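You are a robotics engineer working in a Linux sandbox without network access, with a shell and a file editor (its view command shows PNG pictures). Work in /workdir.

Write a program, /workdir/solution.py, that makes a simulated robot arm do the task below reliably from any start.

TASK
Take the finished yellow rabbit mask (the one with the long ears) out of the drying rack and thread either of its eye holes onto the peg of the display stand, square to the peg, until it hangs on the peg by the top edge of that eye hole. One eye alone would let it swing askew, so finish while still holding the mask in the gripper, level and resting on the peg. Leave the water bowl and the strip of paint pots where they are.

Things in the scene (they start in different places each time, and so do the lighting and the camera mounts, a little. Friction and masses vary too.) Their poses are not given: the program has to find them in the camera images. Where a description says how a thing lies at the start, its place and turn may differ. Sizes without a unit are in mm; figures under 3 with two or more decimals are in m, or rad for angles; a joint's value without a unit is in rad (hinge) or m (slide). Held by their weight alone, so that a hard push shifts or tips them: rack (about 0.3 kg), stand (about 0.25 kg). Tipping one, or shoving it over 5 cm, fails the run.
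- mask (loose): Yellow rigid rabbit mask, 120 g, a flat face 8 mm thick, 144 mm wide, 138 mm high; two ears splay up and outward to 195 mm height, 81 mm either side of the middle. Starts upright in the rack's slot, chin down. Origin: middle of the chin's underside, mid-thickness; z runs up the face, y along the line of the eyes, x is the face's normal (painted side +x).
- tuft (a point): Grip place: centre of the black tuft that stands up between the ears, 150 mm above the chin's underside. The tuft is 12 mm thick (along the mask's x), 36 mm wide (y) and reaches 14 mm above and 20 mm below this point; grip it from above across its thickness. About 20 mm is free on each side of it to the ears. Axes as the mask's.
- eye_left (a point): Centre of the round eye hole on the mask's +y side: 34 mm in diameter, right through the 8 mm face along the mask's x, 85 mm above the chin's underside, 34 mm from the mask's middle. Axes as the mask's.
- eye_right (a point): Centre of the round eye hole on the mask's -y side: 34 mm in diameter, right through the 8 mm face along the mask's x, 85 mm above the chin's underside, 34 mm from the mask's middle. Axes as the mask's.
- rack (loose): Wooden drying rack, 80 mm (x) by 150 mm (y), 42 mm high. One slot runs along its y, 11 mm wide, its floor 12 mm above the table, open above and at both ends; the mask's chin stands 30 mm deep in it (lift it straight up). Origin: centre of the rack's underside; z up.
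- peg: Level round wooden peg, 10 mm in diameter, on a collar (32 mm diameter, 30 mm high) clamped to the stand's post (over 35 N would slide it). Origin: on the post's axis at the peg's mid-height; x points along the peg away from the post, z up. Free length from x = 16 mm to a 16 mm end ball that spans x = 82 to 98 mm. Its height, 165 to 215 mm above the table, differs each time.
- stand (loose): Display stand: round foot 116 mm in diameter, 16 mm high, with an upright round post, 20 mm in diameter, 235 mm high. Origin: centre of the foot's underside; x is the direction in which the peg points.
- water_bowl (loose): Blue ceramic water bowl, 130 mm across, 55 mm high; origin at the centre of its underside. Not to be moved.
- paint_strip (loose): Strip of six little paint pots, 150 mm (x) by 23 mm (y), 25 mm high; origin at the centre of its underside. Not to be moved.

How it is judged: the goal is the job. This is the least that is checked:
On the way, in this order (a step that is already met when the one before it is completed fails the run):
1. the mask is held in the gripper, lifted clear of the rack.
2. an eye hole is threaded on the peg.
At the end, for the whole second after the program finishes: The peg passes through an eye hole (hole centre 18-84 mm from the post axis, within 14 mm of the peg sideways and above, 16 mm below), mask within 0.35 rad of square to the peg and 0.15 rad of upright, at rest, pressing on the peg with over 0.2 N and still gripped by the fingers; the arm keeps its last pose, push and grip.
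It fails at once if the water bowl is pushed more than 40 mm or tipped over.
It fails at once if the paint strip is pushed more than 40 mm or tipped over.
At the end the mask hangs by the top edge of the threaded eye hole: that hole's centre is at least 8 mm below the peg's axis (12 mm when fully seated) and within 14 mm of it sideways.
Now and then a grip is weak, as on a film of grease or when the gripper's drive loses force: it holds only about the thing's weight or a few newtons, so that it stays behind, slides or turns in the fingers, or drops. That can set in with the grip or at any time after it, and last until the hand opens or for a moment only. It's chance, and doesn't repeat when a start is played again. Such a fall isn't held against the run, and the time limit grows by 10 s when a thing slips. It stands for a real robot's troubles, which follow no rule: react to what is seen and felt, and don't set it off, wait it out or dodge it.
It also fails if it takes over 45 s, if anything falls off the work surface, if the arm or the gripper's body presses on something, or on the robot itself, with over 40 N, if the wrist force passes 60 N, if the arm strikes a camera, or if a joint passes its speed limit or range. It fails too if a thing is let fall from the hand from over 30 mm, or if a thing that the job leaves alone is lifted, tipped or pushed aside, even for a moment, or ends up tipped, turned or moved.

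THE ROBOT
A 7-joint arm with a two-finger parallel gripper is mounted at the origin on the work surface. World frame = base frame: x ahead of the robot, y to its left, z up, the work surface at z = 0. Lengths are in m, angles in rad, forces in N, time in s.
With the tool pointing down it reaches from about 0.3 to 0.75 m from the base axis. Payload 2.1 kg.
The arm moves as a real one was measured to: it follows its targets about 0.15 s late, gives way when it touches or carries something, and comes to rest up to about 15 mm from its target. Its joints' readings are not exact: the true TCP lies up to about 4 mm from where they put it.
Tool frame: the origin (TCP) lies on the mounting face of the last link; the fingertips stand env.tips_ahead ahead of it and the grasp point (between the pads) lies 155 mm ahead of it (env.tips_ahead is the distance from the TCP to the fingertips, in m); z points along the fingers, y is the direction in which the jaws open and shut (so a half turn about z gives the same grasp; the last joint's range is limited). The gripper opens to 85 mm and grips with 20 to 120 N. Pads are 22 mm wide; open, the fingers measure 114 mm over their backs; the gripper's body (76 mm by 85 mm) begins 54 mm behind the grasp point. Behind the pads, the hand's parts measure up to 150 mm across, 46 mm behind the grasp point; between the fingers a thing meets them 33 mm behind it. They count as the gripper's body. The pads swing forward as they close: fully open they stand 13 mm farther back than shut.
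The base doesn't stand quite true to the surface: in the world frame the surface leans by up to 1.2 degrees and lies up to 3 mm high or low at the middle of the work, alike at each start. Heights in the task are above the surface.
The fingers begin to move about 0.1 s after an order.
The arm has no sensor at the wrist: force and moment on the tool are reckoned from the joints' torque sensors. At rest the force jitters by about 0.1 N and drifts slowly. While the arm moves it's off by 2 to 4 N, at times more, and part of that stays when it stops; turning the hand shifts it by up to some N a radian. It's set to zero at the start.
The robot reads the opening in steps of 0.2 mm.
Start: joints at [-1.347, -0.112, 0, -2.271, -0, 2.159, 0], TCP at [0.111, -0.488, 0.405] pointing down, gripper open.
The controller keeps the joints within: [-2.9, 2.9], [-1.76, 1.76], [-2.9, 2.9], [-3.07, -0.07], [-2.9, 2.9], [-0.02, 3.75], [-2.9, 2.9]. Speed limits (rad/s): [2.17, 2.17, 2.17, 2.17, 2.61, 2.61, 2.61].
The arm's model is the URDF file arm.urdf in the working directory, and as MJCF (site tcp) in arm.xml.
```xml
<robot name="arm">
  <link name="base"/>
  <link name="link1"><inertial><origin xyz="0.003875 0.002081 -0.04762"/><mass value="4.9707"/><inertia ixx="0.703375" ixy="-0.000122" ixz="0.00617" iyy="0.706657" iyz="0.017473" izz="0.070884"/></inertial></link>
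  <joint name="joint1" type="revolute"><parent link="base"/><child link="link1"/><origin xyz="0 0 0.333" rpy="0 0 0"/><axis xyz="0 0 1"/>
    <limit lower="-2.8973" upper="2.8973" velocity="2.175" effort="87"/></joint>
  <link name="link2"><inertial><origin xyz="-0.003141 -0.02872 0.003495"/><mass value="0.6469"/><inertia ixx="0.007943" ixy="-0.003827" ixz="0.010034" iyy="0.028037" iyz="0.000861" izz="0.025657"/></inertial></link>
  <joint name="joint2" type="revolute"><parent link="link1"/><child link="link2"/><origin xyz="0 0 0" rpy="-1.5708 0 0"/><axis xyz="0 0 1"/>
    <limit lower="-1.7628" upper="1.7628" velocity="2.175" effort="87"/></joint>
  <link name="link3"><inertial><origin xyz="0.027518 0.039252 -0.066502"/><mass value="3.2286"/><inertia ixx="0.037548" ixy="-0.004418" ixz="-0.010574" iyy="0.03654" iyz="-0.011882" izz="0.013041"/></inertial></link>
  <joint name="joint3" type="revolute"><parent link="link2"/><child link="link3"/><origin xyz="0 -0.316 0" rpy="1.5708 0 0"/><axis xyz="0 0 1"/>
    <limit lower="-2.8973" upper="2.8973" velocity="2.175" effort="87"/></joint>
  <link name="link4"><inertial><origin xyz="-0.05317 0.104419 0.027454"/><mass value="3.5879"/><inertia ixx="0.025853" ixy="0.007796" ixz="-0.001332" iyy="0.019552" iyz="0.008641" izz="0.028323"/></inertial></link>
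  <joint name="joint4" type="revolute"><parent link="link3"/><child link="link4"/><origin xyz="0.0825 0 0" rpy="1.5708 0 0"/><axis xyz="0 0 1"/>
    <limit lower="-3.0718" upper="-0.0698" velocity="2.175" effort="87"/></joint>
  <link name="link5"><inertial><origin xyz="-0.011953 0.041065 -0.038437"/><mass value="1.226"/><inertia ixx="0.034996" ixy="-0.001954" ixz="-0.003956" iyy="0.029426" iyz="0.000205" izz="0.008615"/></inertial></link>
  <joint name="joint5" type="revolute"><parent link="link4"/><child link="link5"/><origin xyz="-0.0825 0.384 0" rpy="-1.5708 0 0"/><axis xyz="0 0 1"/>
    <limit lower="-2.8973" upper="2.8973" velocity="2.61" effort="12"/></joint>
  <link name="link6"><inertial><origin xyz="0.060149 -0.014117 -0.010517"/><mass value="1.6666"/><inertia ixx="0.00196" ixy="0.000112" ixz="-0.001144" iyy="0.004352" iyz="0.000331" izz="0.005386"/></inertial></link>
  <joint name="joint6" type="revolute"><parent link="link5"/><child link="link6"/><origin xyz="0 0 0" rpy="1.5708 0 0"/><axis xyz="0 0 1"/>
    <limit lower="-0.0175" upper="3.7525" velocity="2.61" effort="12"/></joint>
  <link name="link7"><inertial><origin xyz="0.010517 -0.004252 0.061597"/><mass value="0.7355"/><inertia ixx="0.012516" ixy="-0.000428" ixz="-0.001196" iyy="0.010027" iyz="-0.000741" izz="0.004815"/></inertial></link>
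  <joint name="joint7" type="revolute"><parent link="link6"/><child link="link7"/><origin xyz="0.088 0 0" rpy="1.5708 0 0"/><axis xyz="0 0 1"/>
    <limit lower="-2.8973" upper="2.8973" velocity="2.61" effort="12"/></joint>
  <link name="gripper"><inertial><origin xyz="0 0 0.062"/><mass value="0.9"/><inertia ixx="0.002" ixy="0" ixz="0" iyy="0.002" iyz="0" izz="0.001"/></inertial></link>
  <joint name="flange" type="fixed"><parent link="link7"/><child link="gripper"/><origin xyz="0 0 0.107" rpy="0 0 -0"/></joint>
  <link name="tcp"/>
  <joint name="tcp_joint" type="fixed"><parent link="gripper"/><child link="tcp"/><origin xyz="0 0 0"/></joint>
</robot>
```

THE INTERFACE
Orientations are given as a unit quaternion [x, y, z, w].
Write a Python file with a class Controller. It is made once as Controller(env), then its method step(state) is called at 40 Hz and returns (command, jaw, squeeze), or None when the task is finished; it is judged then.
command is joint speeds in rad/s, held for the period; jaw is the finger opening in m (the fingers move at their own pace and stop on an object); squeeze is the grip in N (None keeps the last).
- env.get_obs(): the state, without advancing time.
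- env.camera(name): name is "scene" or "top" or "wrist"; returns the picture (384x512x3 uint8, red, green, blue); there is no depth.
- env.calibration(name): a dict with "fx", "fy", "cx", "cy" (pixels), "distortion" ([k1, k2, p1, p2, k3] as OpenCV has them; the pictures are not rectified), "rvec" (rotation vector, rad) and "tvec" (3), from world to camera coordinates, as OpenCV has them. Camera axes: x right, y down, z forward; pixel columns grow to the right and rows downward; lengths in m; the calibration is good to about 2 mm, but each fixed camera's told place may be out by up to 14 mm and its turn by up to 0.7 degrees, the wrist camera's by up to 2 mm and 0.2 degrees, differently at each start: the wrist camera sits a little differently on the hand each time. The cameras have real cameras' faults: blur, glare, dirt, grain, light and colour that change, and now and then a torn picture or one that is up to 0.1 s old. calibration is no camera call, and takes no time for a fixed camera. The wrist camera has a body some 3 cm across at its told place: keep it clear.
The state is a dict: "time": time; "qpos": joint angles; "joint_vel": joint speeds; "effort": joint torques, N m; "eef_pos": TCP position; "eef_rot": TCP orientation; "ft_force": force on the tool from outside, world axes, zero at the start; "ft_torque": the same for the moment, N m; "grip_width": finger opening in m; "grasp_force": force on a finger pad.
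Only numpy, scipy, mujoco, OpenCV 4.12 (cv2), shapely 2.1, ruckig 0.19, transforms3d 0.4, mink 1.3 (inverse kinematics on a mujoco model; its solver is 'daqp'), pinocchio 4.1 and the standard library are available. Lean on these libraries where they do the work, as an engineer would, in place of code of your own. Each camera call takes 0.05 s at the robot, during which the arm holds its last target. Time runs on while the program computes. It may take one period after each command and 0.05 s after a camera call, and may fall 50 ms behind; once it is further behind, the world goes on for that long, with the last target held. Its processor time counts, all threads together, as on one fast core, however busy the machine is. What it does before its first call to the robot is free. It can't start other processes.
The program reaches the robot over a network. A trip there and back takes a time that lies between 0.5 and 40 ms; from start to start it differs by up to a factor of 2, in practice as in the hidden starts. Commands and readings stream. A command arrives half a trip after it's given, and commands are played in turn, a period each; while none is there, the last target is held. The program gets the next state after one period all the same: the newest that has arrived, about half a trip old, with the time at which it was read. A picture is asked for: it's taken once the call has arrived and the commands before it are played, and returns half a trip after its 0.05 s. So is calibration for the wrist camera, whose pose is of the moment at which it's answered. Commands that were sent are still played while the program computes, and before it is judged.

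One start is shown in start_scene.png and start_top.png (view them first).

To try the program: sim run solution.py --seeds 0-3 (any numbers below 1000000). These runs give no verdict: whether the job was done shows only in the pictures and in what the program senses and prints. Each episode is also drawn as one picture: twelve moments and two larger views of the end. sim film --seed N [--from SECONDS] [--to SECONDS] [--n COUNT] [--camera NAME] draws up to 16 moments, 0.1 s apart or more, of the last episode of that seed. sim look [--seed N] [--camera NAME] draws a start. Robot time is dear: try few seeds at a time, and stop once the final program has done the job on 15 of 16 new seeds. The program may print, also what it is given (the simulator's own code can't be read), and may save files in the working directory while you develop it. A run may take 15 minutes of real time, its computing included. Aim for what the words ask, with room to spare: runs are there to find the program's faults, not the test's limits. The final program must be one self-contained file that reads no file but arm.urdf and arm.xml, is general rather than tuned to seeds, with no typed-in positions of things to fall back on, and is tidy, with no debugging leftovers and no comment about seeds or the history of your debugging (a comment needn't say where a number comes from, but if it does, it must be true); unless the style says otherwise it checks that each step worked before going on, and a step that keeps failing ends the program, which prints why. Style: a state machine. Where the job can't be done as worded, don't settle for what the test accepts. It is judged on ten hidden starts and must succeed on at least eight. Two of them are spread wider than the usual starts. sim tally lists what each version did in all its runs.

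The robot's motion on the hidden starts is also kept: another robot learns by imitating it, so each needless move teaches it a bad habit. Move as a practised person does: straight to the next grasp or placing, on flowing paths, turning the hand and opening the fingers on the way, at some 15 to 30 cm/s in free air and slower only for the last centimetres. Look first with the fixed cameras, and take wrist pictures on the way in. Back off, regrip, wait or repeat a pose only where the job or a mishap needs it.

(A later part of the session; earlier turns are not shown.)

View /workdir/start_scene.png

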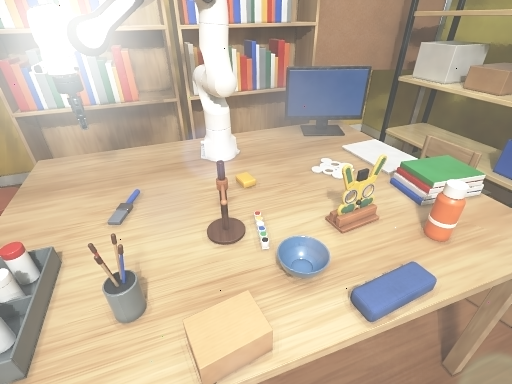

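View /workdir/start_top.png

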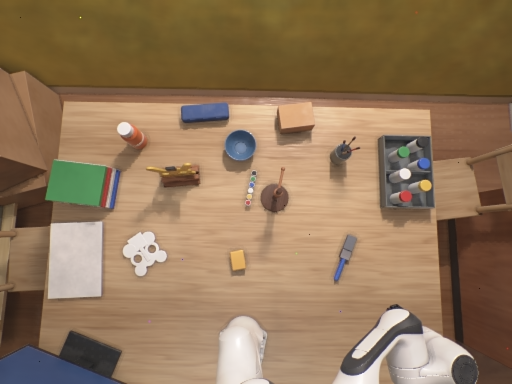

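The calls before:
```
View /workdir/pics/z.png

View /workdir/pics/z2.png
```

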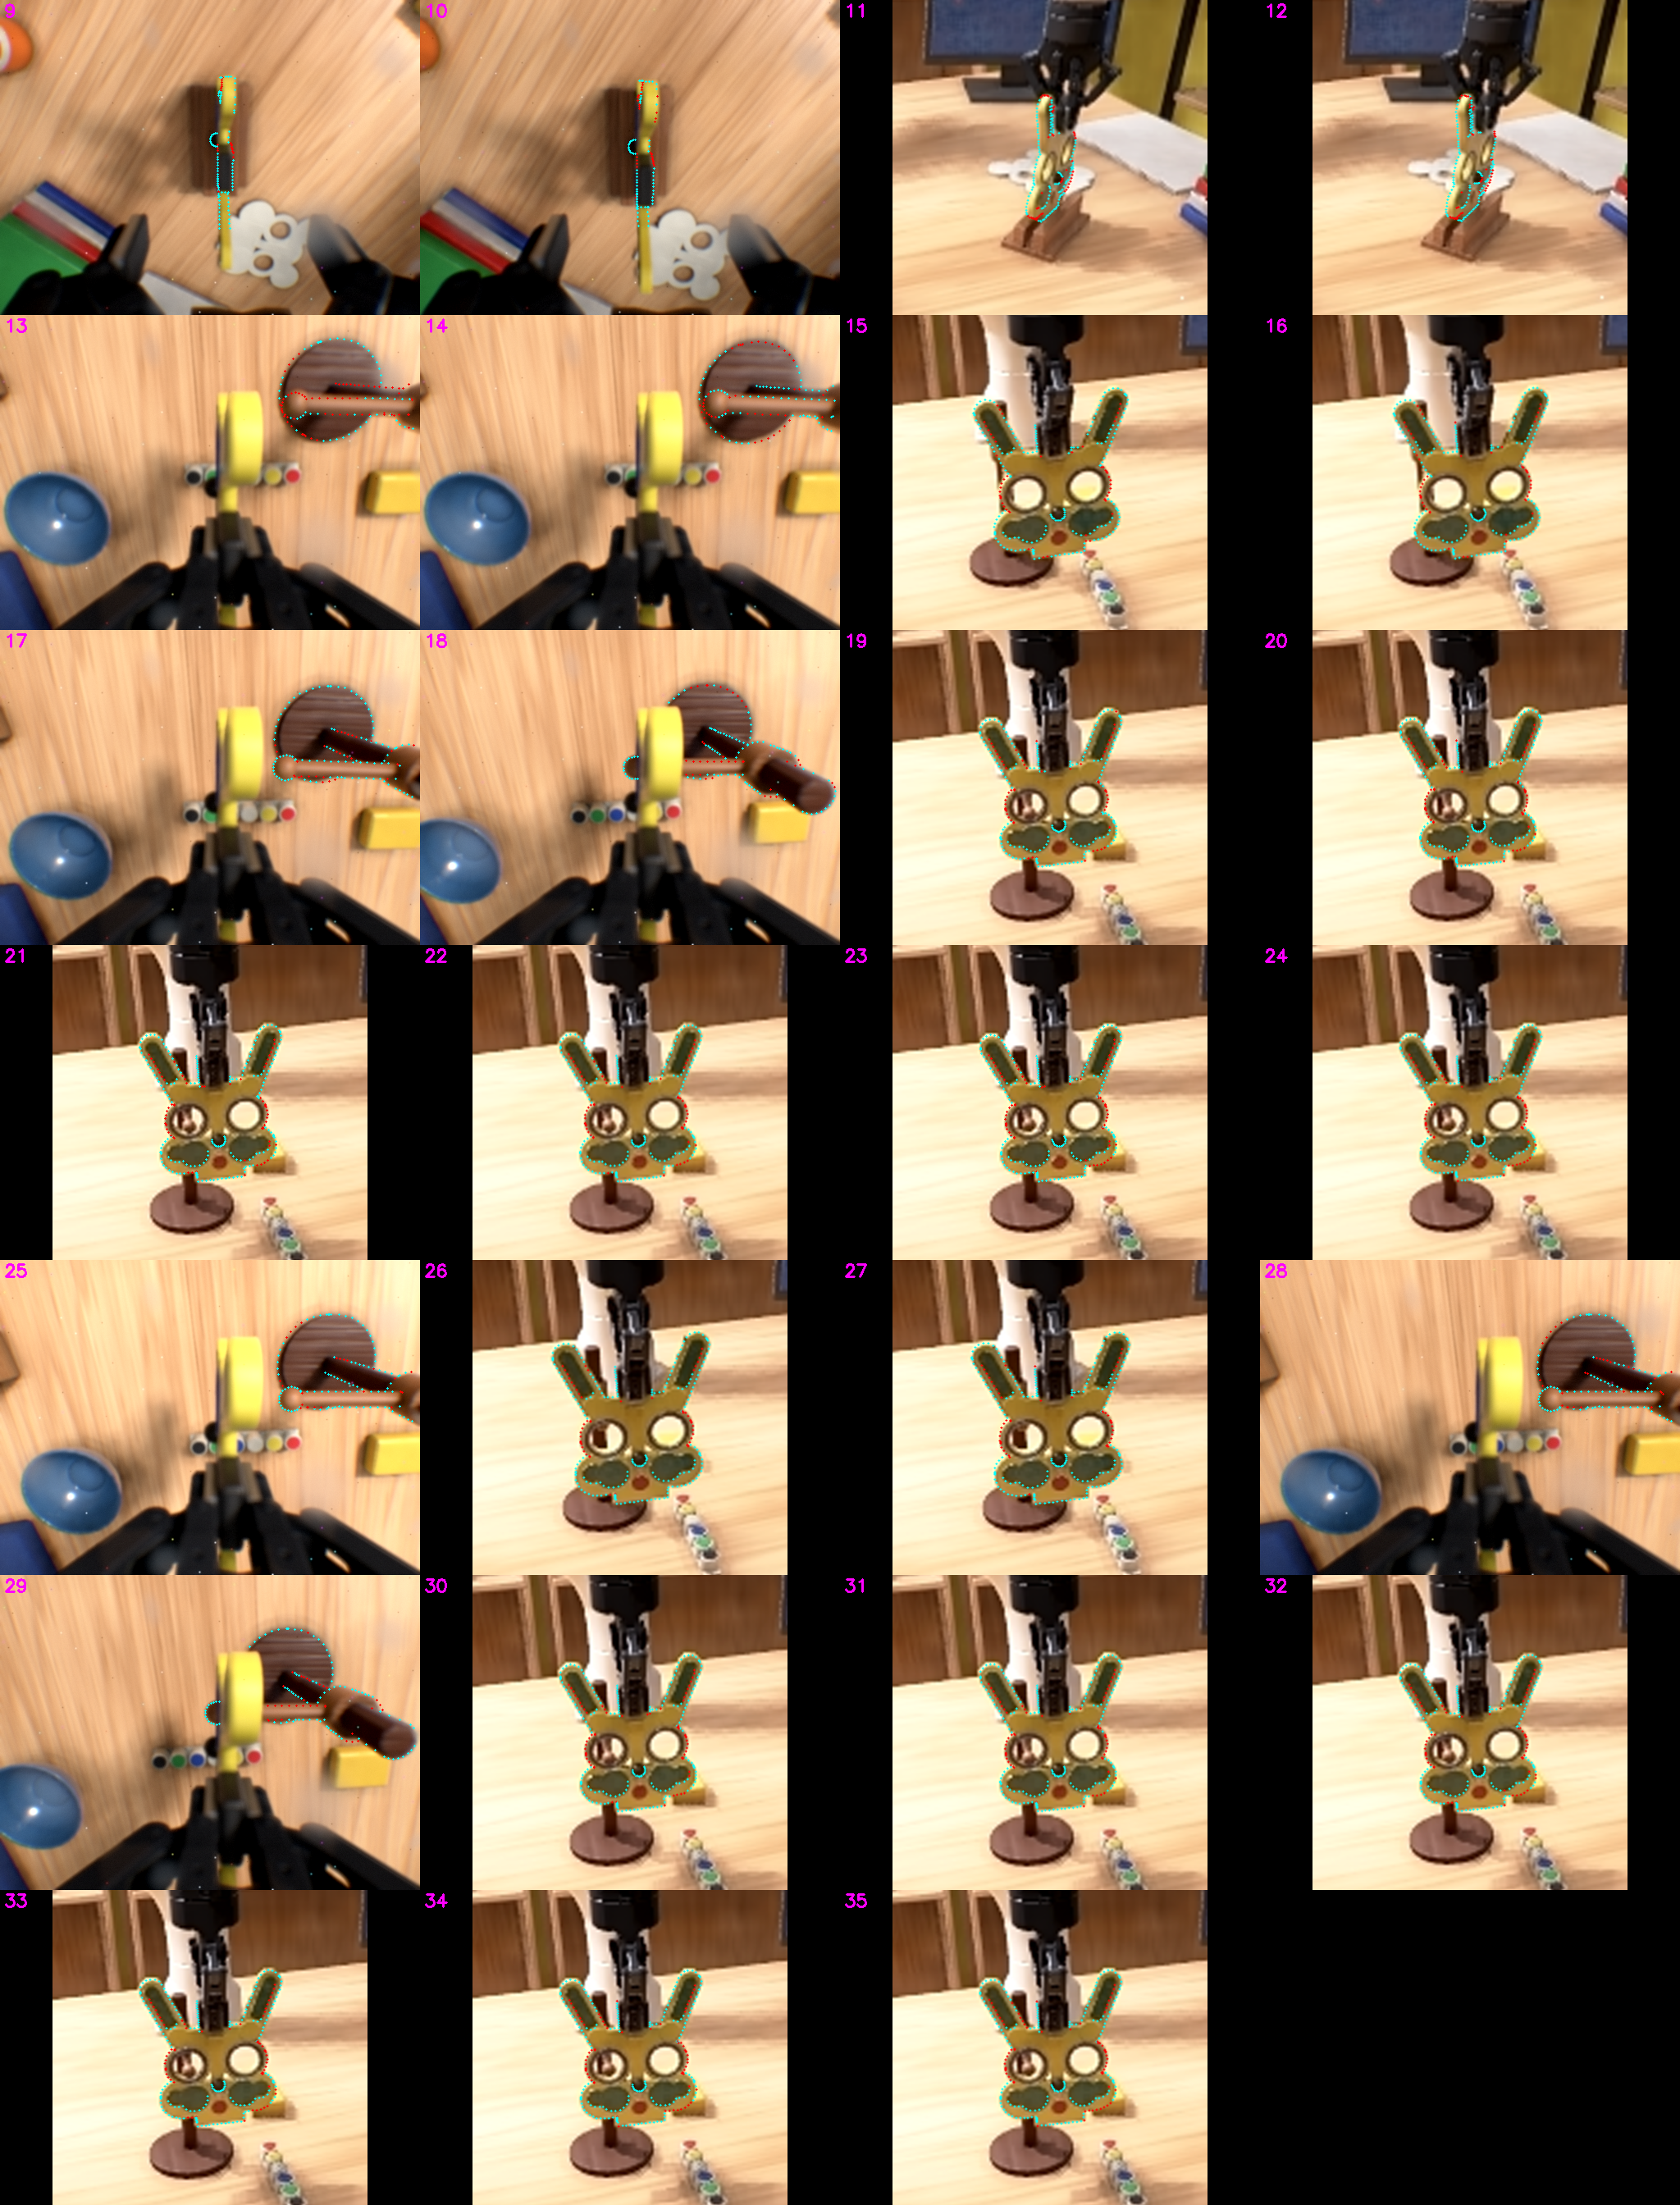

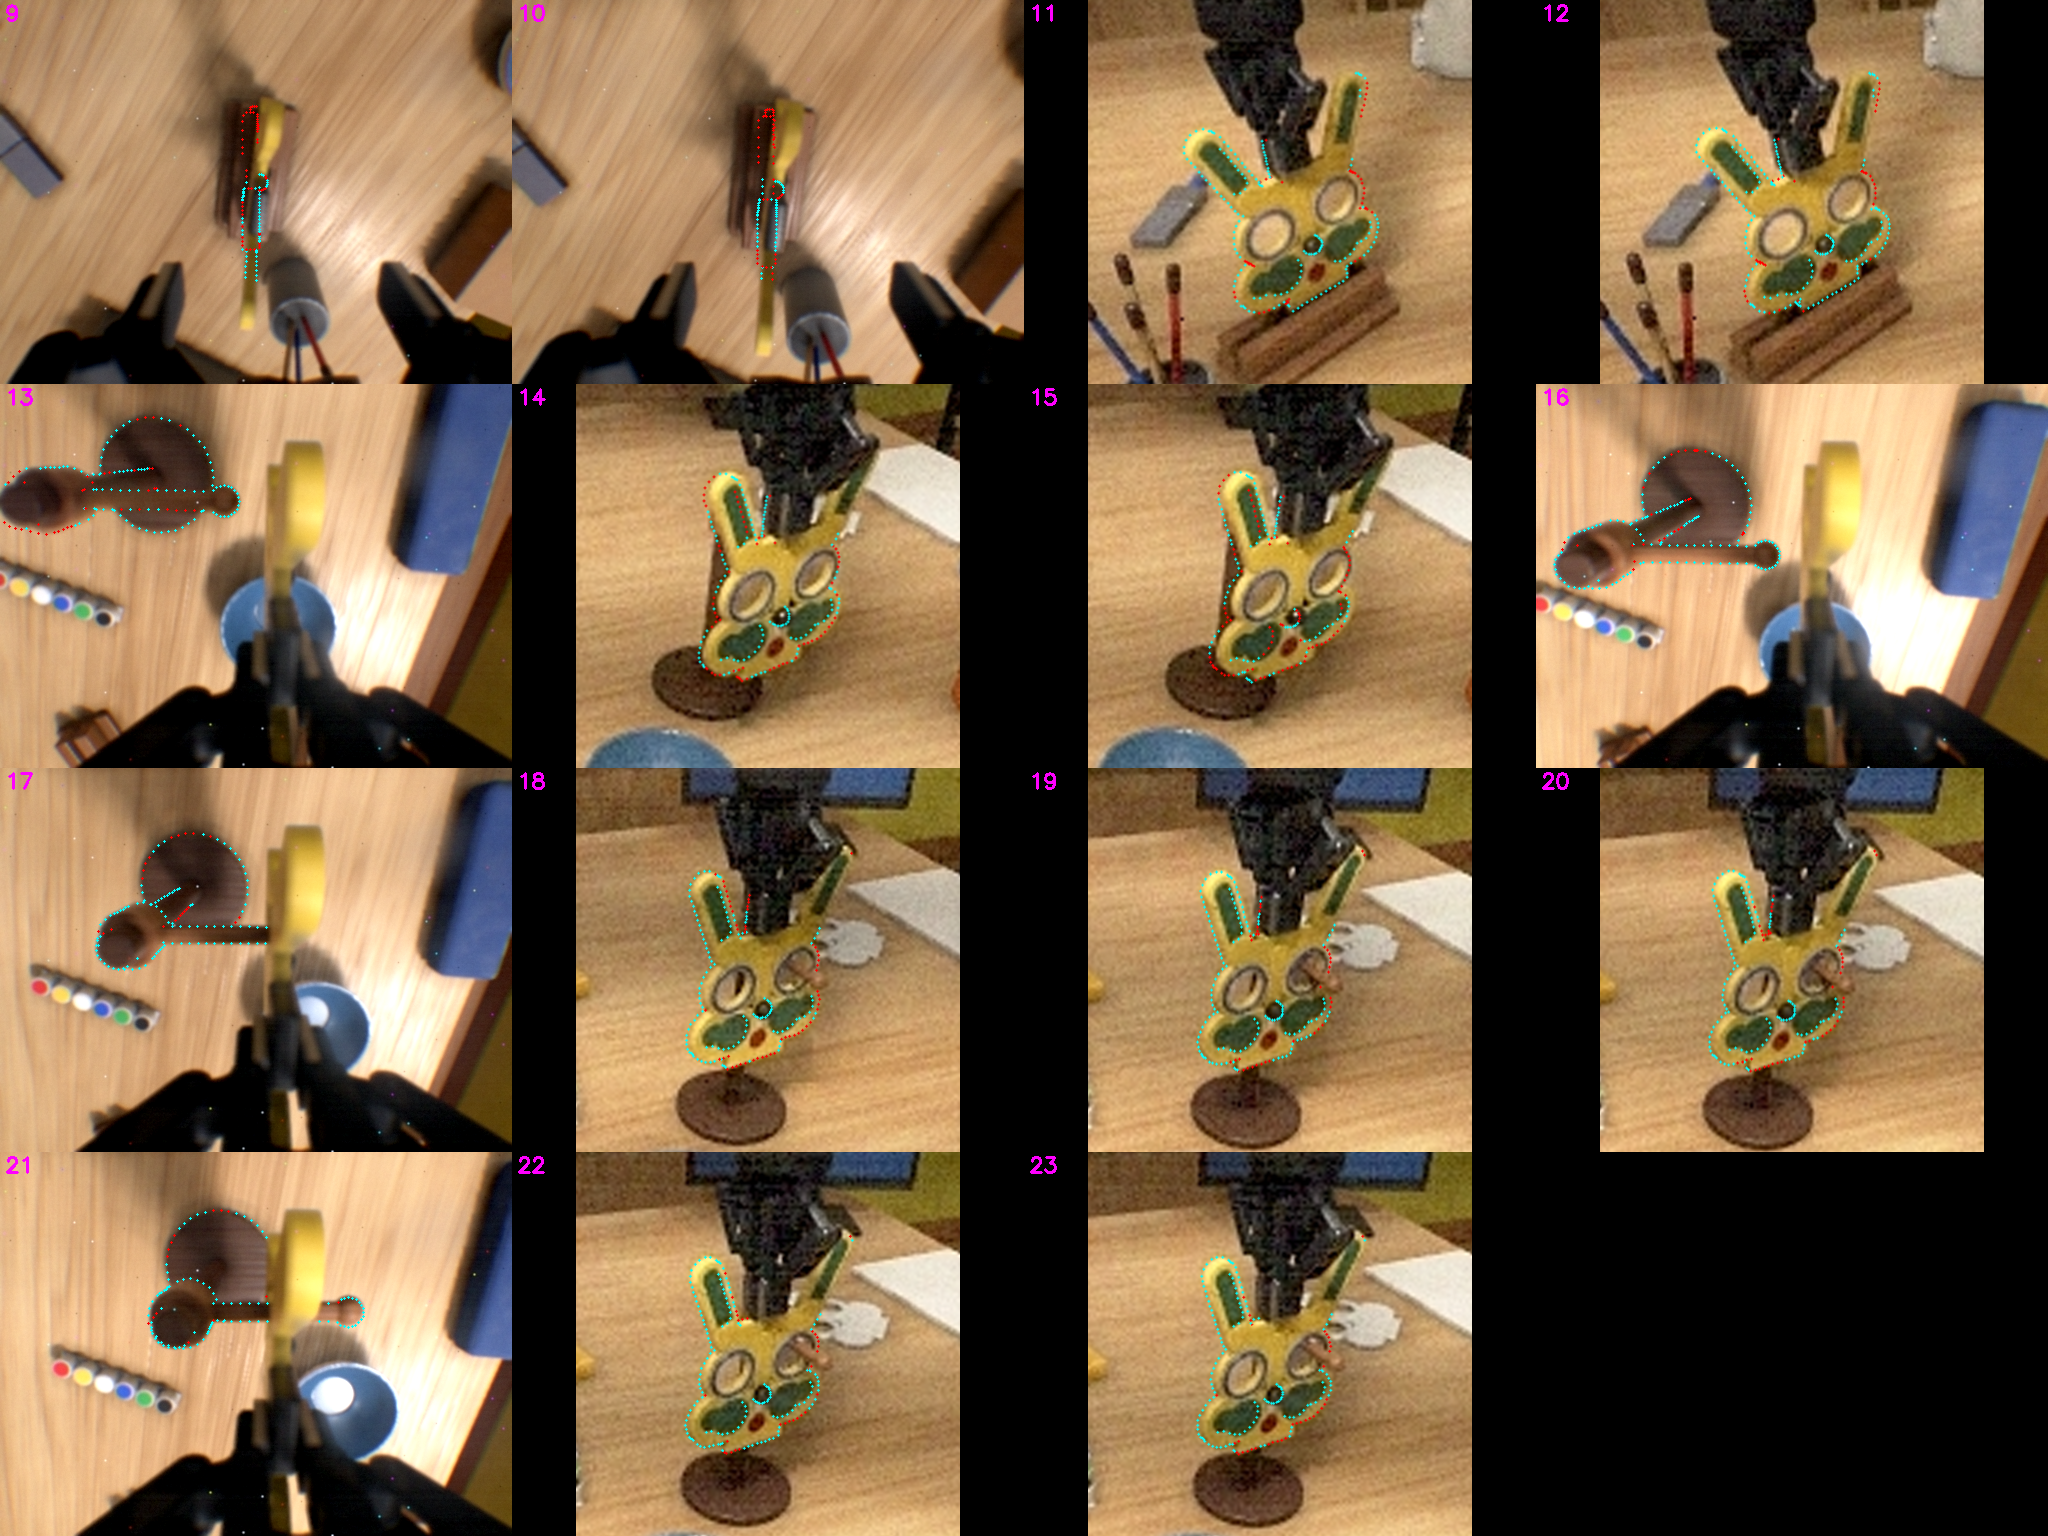

